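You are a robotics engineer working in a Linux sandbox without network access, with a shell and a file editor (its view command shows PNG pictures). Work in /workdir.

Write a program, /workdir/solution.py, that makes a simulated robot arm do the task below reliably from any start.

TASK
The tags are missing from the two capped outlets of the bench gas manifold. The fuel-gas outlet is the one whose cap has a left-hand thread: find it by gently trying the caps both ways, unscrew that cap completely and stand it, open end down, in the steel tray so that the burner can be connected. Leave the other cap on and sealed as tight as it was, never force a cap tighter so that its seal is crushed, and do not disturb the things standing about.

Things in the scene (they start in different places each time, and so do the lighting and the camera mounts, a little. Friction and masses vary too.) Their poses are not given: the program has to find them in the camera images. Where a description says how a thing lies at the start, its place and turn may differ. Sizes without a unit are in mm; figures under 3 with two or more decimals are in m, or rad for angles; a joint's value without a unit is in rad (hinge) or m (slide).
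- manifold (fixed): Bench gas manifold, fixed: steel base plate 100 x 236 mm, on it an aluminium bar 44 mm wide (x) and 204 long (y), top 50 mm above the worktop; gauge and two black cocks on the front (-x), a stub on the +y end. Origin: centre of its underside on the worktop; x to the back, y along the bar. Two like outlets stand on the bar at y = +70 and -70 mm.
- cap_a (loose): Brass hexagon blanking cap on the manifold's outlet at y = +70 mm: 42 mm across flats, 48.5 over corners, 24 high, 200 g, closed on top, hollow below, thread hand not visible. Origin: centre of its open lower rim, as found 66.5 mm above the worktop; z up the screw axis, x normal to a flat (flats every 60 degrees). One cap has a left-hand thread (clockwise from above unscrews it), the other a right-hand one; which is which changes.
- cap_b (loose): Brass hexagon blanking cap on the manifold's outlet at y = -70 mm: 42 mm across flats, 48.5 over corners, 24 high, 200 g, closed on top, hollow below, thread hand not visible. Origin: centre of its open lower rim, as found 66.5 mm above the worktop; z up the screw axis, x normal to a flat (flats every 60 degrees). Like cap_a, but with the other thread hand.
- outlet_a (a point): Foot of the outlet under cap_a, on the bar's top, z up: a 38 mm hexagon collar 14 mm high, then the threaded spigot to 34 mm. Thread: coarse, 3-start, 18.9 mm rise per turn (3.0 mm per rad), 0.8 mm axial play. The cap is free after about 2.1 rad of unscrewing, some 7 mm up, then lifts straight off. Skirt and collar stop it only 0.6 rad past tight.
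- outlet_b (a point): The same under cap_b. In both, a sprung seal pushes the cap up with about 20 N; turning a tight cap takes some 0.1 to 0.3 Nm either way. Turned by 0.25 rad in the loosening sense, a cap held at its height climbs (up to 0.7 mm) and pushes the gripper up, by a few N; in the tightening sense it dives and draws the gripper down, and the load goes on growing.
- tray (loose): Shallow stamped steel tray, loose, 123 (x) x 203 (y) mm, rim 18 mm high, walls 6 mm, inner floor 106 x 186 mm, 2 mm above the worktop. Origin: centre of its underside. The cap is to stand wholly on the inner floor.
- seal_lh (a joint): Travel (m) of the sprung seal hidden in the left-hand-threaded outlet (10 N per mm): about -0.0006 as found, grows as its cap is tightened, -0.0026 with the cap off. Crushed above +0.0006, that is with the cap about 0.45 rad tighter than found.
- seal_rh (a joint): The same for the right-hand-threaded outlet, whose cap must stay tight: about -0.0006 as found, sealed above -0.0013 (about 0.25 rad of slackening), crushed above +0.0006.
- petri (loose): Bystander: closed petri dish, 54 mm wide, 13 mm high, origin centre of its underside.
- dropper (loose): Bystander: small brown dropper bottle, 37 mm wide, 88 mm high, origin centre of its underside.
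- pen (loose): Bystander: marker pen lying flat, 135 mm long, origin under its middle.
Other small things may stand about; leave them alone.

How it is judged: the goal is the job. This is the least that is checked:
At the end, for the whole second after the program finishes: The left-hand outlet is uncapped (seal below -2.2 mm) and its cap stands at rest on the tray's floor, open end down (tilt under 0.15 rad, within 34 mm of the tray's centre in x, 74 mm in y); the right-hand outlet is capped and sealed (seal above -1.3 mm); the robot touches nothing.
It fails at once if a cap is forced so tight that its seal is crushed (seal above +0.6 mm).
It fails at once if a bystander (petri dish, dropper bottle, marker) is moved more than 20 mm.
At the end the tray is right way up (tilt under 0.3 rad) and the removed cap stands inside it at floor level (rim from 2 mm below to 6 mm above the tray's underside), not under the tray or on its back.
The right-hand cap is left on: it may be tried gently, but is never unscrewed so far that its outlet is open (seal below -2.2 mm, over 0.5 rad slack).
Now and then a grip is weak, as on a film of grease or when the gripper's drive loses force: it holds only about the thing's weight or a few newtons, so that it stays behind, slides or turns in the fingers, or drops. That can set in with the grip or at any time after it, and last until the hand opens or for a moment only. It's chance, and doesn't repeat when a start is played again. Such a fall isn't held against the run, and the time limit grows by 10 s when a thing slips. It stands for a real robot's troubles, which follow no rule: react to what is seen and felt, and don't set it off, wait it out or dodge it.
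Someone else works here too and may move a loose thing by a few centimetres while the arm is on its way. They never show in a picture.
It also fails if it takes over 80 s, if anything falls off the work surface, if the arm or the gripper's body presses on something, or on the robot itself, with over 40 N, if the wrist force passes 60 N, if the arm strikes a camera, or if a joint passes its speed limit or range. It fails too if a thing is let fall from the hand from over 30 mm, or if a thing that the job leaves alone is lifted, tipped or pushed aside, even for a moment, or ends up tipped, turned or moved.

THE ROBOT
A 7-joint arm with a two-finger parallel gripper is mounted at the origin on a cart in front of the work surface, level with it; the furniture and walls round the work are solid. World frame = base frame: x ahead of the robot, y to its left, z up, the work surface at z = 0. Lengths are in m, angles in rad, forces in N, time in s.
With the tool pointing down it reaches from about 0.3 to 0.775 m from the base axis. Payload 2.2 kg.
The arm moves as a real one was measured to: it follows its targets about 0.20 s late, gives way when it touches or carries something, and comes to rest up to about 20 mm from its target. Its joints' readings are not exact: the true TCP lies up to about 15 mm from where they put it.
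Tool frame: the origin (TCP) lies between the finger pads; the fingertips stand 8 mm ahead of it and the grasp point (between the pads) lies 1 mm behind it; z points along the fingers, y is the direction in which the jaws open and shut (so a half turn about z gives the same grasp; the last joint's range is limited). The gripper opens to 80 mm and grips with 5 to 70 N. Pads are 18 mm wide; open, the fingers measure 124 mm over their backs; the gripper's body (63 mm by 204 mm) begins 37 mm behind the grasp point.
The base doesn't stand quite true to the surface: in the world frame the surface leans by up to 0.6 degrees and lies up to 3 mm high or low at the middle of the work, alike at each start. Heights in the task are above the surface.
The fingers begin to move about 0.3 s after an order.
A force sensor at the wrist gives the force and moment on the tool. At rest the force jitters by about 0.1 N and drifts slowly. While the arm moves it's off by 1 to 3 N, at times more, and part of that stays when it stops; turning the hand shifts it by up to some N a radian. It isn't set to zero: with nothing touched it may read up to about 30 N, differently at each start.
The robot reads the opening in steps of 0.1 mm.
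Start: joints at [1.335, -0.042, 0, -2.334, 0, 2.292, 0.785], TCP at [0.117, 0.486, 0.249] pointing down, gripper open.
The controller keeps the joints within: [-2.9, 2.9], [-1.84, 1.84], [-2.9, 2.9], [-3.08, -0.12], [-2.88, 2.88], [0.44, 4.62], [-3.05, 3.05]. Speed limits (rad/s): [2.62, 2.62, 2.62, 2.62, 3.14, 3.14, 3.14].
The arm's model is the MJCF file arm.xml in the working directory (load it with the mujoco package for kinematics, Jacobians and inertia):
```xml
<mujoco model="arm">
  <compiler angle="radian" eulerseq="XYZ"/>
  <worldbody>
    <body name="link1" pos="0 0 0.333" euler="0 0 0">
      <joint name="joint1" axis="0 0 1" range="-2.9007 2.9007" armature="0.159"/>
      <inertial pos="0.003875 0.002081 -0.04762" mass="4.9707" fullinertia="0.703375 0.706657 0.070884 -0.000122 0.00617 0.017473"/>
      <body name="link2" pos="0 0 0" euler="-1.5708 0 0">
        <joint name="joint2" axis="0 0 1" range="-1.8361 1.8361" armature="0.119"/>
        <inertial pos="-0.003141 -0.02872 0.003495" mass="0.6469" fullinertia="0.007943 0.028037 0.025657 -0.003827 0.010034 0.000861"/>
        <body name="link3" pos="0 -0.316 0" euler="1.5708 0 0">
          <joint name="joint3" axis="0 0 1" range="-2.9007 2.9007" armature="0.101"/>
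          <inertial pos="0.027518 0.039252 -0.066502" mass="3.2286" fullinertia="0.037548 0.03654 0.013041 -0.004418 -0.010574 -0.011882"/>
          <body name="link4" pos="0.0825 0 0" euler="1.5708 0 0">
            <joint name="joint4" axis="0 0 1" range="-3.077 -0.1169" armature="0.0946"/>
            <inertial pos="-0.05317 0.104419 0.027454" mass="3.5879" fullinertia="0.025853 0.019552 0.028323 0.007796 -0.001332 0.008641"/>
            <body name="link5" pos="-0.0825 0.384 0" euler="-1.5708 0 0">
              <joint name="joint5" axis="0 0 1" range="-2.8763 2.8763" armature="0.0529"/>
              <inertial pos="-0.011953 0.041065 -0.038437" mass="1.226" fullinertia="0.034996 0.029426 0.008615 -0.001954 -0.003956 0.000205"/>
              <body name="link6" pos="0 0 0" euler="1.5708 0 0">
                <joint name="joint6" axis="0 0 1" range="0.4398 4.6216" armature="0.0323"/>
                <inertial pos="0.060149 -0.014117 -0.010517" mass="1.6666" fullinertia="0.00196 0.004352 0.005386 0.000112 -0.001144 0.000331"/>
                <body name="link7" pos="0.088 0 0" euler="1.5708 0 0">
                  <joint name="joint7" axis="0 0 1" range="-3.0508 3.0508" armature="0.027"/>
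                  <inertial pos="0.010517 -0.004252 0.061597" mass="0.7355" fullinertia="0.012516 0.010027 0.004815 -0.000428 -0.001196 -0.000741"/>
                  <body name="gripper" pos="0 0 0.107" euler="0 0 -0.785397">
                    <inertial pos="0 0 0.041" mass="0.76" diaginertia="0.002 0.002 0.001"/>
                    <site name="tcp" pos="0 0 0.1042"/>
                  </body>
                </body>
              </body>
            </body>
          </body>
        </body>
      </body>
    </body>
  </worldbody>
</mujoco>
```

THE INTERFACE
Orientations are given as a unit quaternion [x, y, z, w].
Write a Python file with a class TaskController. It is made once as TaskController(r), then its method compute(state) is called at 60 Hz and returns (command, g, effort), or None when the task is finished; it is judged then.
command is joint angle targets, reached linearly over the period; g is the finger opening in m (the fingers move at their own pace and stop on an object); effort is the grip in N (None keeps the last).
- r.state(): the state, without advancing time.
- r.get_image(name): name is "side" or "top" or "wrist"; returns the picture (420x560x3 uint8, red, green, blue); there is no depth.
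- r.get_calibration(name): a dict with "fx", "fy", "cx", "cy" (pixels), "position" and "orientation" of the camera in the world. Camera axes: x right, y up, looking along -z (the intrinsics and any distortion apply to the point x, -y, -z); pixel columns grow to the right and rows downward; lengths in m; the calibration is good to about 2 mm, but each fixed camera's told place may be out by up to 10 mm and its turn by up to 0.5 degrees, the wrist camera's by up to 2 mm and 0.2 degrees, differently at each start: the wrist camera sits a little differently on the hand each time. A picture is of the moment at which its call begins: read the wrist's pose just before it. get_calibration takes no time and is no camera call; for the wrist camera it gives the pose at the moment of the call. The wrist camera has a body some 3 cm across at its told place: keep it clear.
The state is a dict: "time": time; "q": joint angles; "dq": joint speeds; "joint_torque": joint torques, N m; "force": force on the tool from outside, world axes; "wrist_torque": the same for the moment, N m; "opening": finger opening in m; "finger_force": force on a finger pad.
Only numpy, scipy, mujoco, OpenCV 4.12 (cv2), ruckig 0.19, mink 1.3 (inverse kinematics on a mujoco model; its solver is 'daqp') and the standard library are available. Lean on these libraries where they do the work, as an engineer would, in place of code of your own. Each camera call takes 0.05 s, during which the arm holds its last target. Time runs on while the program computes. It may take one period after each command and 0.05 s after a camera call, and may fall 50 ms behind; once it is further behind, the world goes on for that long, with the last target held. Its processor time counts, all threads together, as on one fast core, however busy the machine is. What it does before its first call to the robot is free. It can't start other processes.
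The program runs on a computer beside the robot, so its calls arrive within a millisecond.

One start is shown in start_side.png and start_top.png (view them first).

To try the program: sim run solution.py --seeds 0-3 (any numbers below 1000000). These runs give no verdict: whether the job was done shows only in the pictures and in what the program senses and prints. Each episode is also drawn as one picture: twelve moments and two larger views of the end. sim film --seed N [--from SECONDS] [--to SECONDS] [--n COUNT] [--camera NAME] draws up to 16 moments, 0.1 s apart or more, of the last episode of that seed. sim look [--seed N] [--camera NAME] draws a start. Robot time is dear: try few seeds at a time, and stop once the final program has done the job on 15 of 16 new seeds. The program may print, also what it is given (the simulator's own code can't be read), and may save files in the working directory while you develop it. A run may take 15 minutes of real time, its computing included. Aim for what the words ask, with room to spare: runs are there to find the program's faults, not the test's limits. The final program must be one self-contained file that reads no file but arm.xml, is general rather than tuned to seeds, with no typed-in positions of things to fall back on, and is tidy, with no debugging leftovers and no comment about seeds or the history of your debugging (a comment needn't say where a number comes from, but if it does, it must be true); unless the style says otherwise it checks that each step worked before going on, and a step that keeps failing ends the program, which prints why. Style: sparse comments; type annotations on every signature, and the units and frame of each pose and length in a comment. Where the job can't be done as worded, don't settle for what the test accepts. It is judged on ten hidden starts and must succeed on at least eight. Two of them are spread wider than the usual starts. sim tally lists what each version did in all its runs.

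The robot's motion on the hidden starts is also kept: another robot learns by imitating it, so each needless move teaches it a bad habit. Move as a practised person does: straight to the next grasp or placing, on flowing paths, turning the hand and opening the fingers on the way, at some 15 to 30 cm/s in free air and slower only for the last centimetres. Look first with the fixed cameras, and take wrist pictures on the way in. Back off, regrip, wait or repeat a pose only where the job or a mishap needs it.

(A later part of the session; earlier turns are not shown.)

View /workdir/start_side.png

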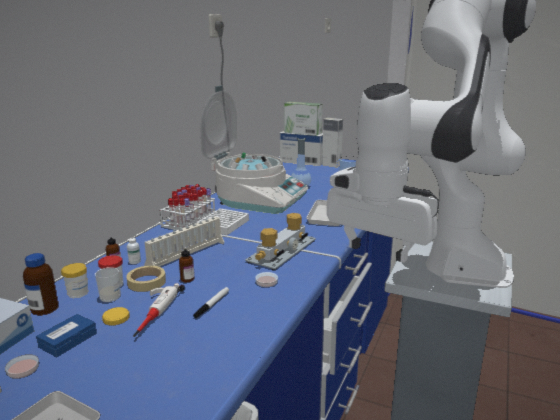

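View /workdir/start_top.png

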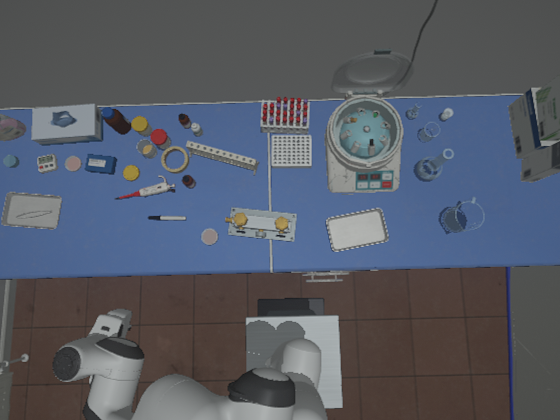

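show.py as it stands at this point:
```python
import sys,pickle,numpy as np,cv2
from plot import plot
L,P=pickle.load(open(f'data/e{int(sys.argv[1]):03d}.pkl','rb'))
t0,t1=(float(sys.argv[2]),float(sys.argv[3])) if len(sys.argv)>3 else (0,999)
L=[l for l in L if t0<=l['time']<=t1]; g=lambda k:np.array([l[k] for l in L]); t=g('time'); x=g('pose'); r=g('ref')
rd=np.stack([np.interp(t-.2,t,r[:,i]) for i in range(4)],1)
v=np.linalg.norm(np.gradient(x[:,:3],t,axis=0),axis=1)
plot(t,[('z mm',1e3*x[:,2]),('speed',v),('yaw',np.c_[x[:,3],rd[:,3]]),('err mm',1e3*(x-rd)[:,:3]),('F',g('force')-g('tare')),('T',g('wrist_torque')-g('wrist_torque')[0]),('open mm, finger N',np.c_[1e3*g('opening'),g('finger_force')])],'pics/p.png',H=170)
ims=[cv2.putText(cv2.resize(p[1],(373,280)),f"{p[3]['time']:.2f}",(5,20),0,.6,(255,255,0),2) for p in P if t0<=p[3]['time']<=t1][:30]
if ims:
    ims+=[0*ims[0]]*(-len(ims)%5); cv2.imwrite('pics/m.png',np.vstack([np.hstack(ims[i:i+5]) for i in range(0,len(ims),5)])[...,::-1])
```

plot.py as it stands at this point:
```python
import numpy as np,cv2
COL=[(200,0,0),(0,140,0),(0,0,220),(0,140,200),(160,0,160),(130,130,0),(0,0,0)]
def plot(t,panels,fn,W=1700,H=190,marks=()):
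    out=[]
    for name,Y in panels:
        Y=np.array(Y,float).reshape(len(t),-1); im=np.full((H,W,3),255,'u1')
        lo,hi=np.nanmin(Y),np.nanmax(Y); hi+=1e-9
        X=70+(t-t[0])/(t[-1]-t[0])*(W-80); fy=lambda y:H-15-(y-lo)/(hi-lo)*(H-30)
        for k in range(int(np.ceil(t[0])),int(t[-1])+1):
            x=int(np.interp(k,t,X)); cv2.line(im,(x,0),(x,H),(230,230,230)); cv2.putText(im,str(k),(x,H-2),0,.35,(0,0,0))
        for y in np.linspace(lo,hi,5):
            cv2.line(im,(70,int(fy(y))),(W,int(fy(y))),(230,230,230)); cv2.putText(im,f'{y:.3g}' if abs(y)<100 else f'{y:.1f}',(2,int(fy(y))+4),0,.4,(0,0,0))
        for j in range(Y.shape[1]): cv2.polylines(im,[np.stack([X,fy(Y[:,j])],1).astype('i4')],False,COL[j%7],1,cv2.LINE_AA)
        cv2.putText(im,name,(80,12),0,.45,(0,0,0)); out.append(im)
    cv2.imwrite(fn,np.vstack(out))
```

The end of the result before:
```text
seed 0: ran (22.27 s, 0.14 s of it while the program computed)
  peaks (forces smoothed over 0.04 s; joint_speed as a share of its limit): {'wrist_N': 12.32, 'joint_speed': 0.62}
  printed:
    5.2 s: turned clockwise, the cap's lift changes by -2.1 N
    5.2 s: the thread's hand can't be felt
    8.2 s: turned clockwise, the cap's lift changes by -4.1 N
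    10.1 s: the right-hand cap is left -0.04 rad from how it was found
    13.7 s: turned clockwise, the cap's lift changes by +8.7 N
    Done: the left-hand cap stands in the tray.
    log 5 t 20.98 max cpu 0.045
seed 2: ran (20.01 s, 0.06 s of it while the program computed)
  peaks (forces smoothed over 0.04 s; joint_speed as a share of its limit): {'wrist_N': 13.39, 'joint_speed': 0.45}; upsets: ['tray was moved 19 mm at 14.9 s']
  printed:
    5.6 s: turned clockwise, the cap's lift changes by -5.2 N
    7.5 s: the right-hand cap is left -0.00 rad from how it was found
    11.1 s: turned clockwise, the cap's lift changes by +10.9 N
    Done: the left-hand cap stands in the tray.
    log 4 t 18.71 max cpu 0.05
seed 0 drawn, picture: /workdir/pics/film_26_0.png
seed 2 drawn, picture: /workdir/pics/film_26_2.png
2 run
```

```bash
cd /workdir; python show.py 5 3 14; cp pics/p.png pics/p2.png; python show.py 4
```

View /workdir/pics/p.png

View /workdir/pics/p2.png

View /workdir/pics/m.png

View /workdir/pics/film_26_2.png

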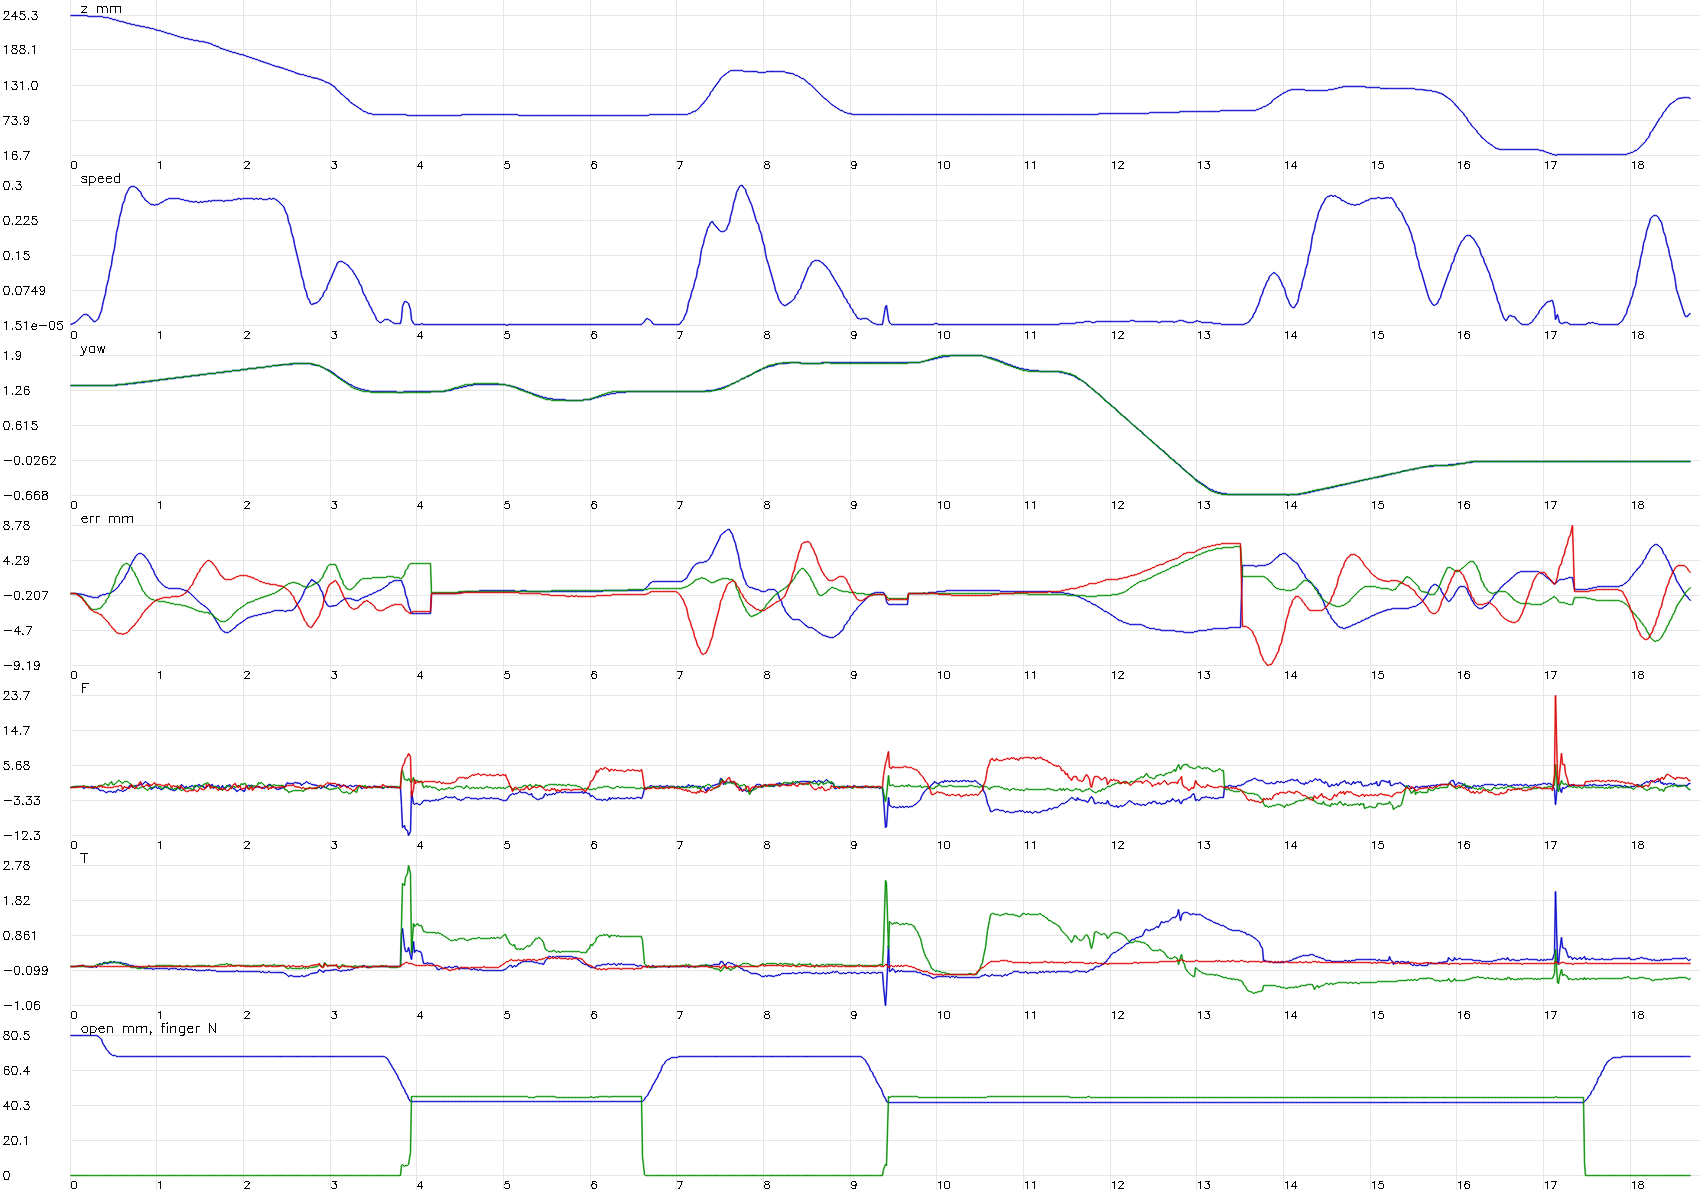

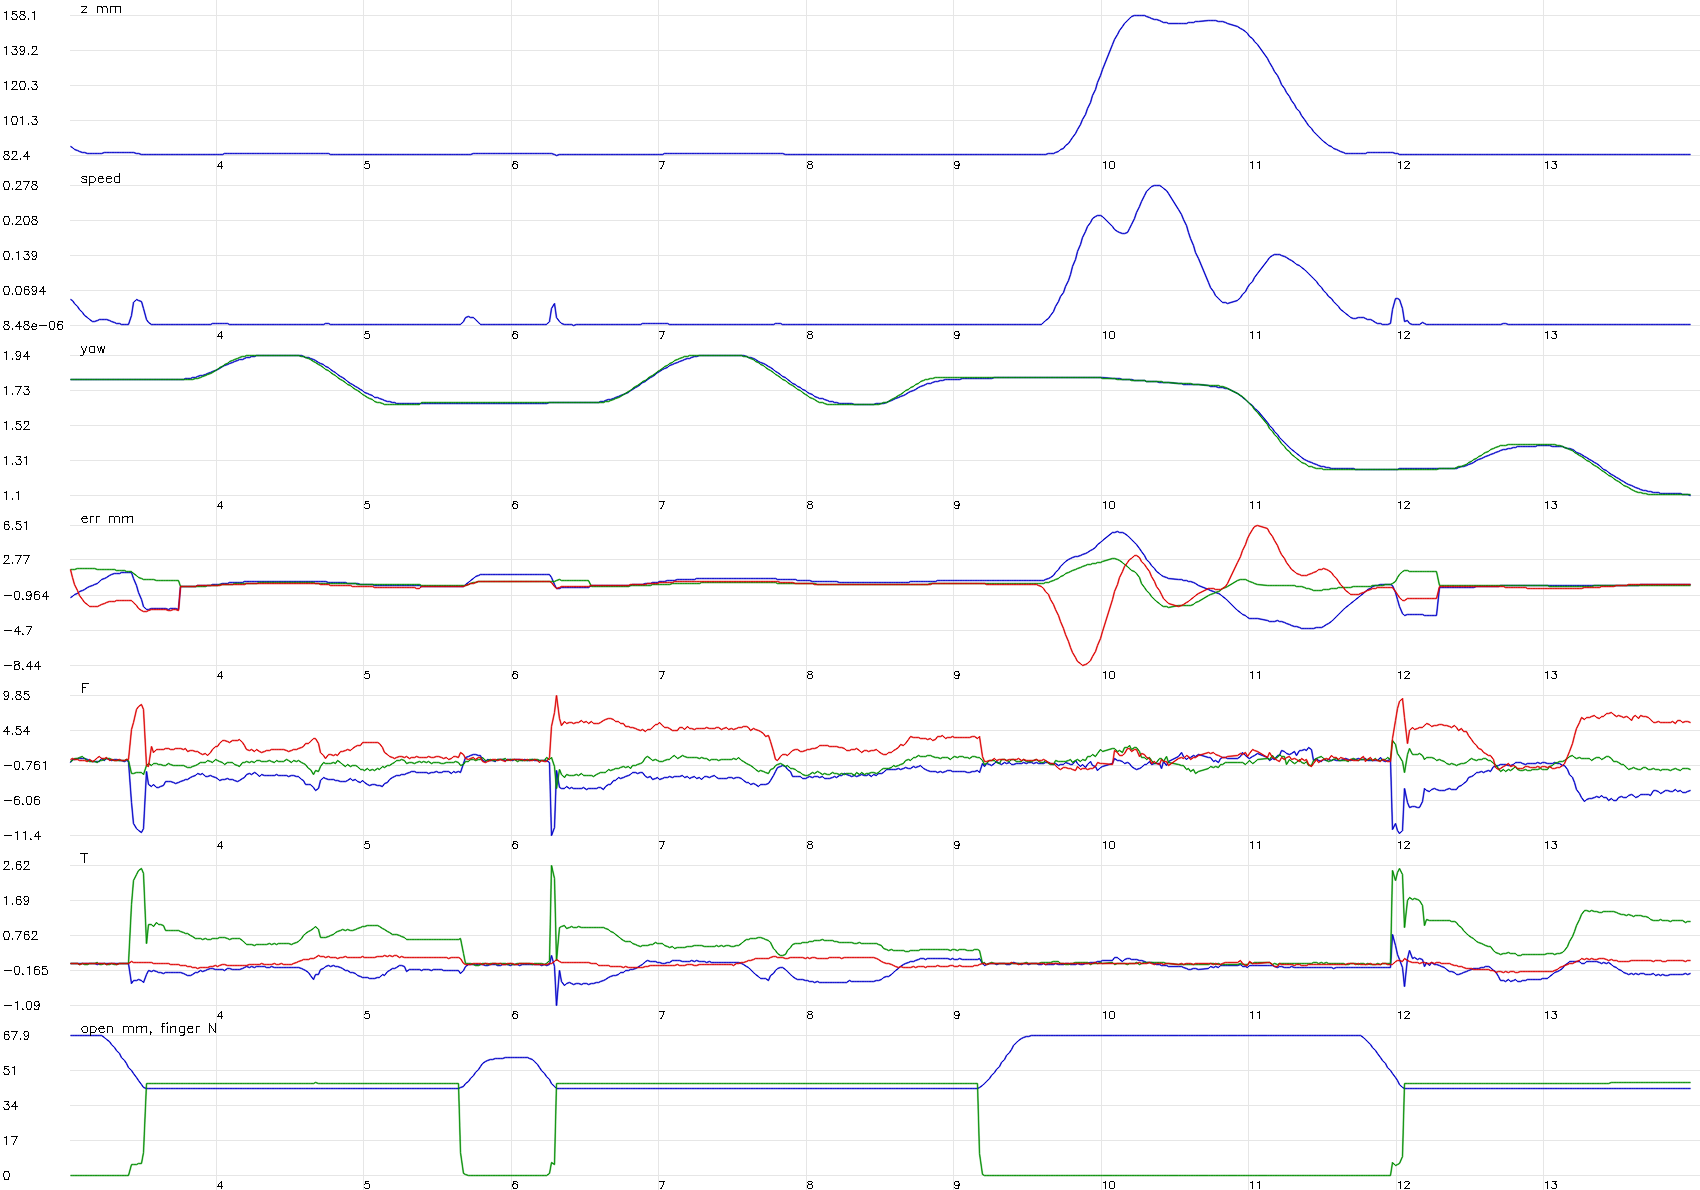

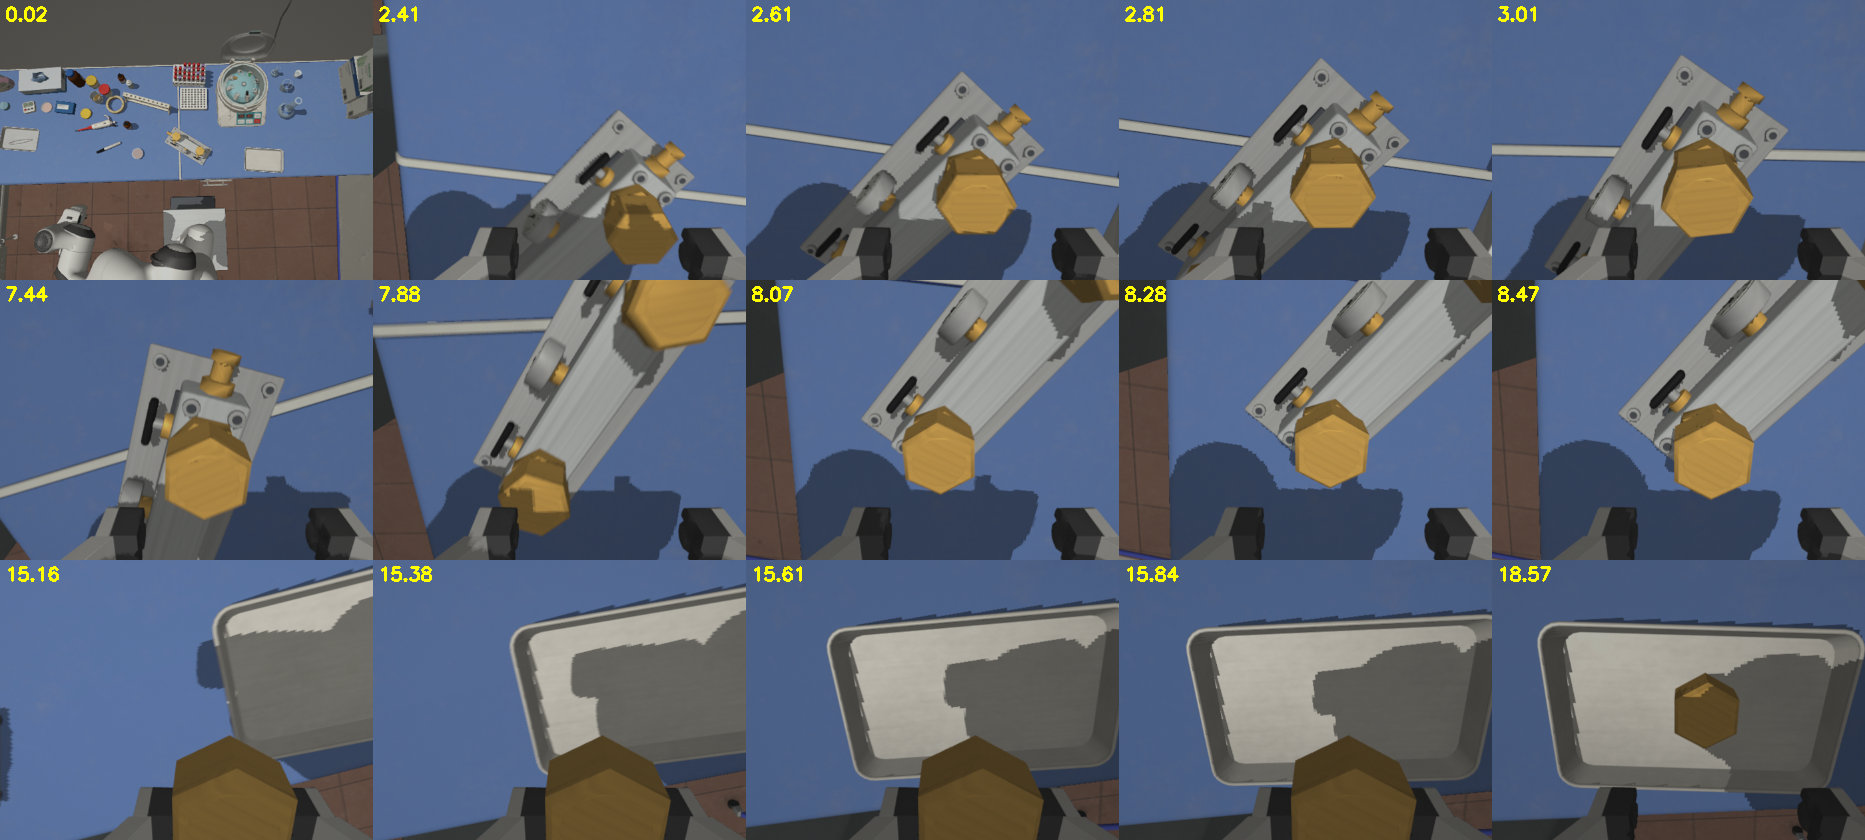

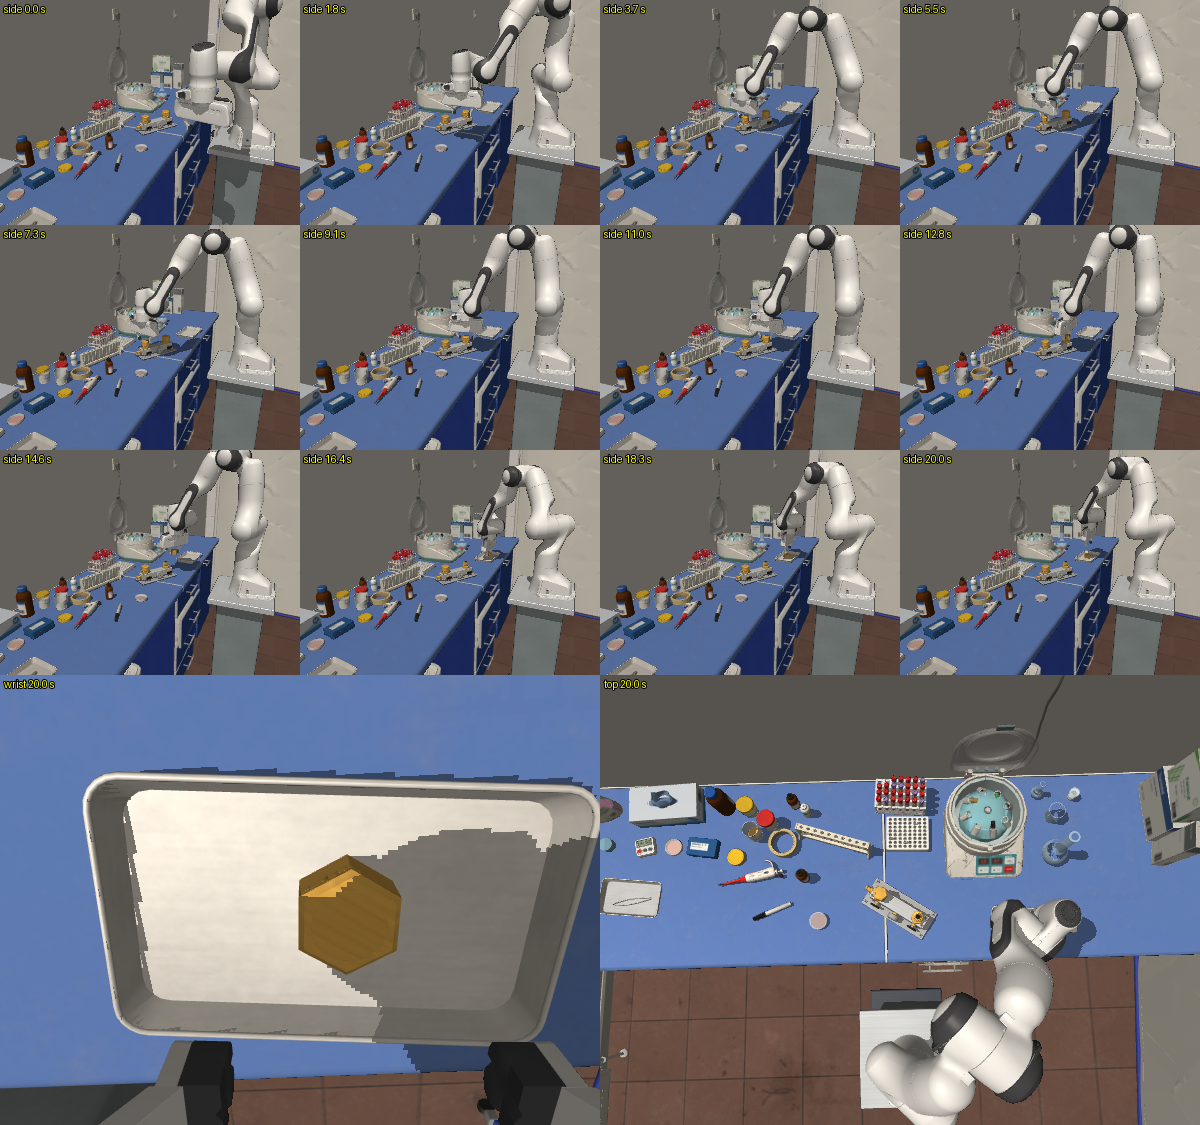

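```bash
cd /workdir; cat > an4.py <<'E'
import sys,pickle,numpy as np,cv2
from plot import plot
np.set_printoptions(precision=3,suppress=True,linewidth=200)
S=[]
for k in map(int,sys.argv[1:]):
    L,P=pickle.load(open(f'data/e{k:03d}.pkl','rb')); g=lambda k:np.array([l[k] for l in L]); t=g('time');x=g('pose');F=g('force');T=g('wrist_torque')
    h=(g('finger_force')>40); st=np.flatnonzero(h[1:]&~h[:-1])+1
    for s in st:
        e=s+8
        while e<len(t) and h[e] and abs(x[e,3]-x[s,3])<.33 and x[e,2]<x[s,2]+.003: e+=1
        if e-s<60: continue
        i=slice(s+8,e-2); y=x[i,3]-x[s,3]; z=1e3*(x[i,2]-x[s,2]); f=F[i]-F[s+8]
        sl=lambda a:np.polyfit(y,a,1)[0]
        print(k,round(t[s],1),'slopes z',round(sl(z),2),'F',sl(f),'| ',[round(float(sl(z+f[:,2]/c)),2) for c in (4,8,15,30)])
        S.append(np.c_[y*3,z,f[:,2]/8,f[:,0]/8])
A=np.vstack(S);plot(np.arange(len(A))/60,[('3*yaw,z,Fz/8',A[:,:3]),('3*yaw, z+Fz/15',np.c_[A[:,0],A[:,1]+A[:,2]*8/15])],'pics/p.png',H=400)
E
python an4.py 2 3 4 5
```

View /workdir/pics/p.png

```text
2 3.9 slopes z 1.76 F [-3.353 -4.224 14.056] |  [5.27, 3.52, 2.7, 2.23]
2 12.6 slopes z -1.69 F [ 11.406  -2.252 -14.639] |  [-5.35, -3.52, -2.67, -2.18]
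3 12.6 slopes z -1.59 F [ 11.055  -0.041 -15.423] |  [-5.44, -3.51, -2.61, -2.1]
4 3.9 slopes z 1.66 F [-3.678 -1.385  8.864] |  [3.88, 2.77, 2.25, 1.95]
4 9.4 slopes z -1.69 F [ 17.669   2.719 -19.77 ] |  [-6.63, -4.16, -3.01, -2.35]
5 3.5 slopes z 1.5 F [-1.069  0.632  3.764] |  [2.44, 1.97, 1.75, 1.63]
5 6.3 slopes z 1.54 F [-0.294  6.616  6.011] |  [3.04, 2.29, 1.94, 1.74]
5 12.1 slopes z -1.6 F [  8.848   1.513 -14.893] |  [-5.33, -3.46, -2.59, -2.1]
```

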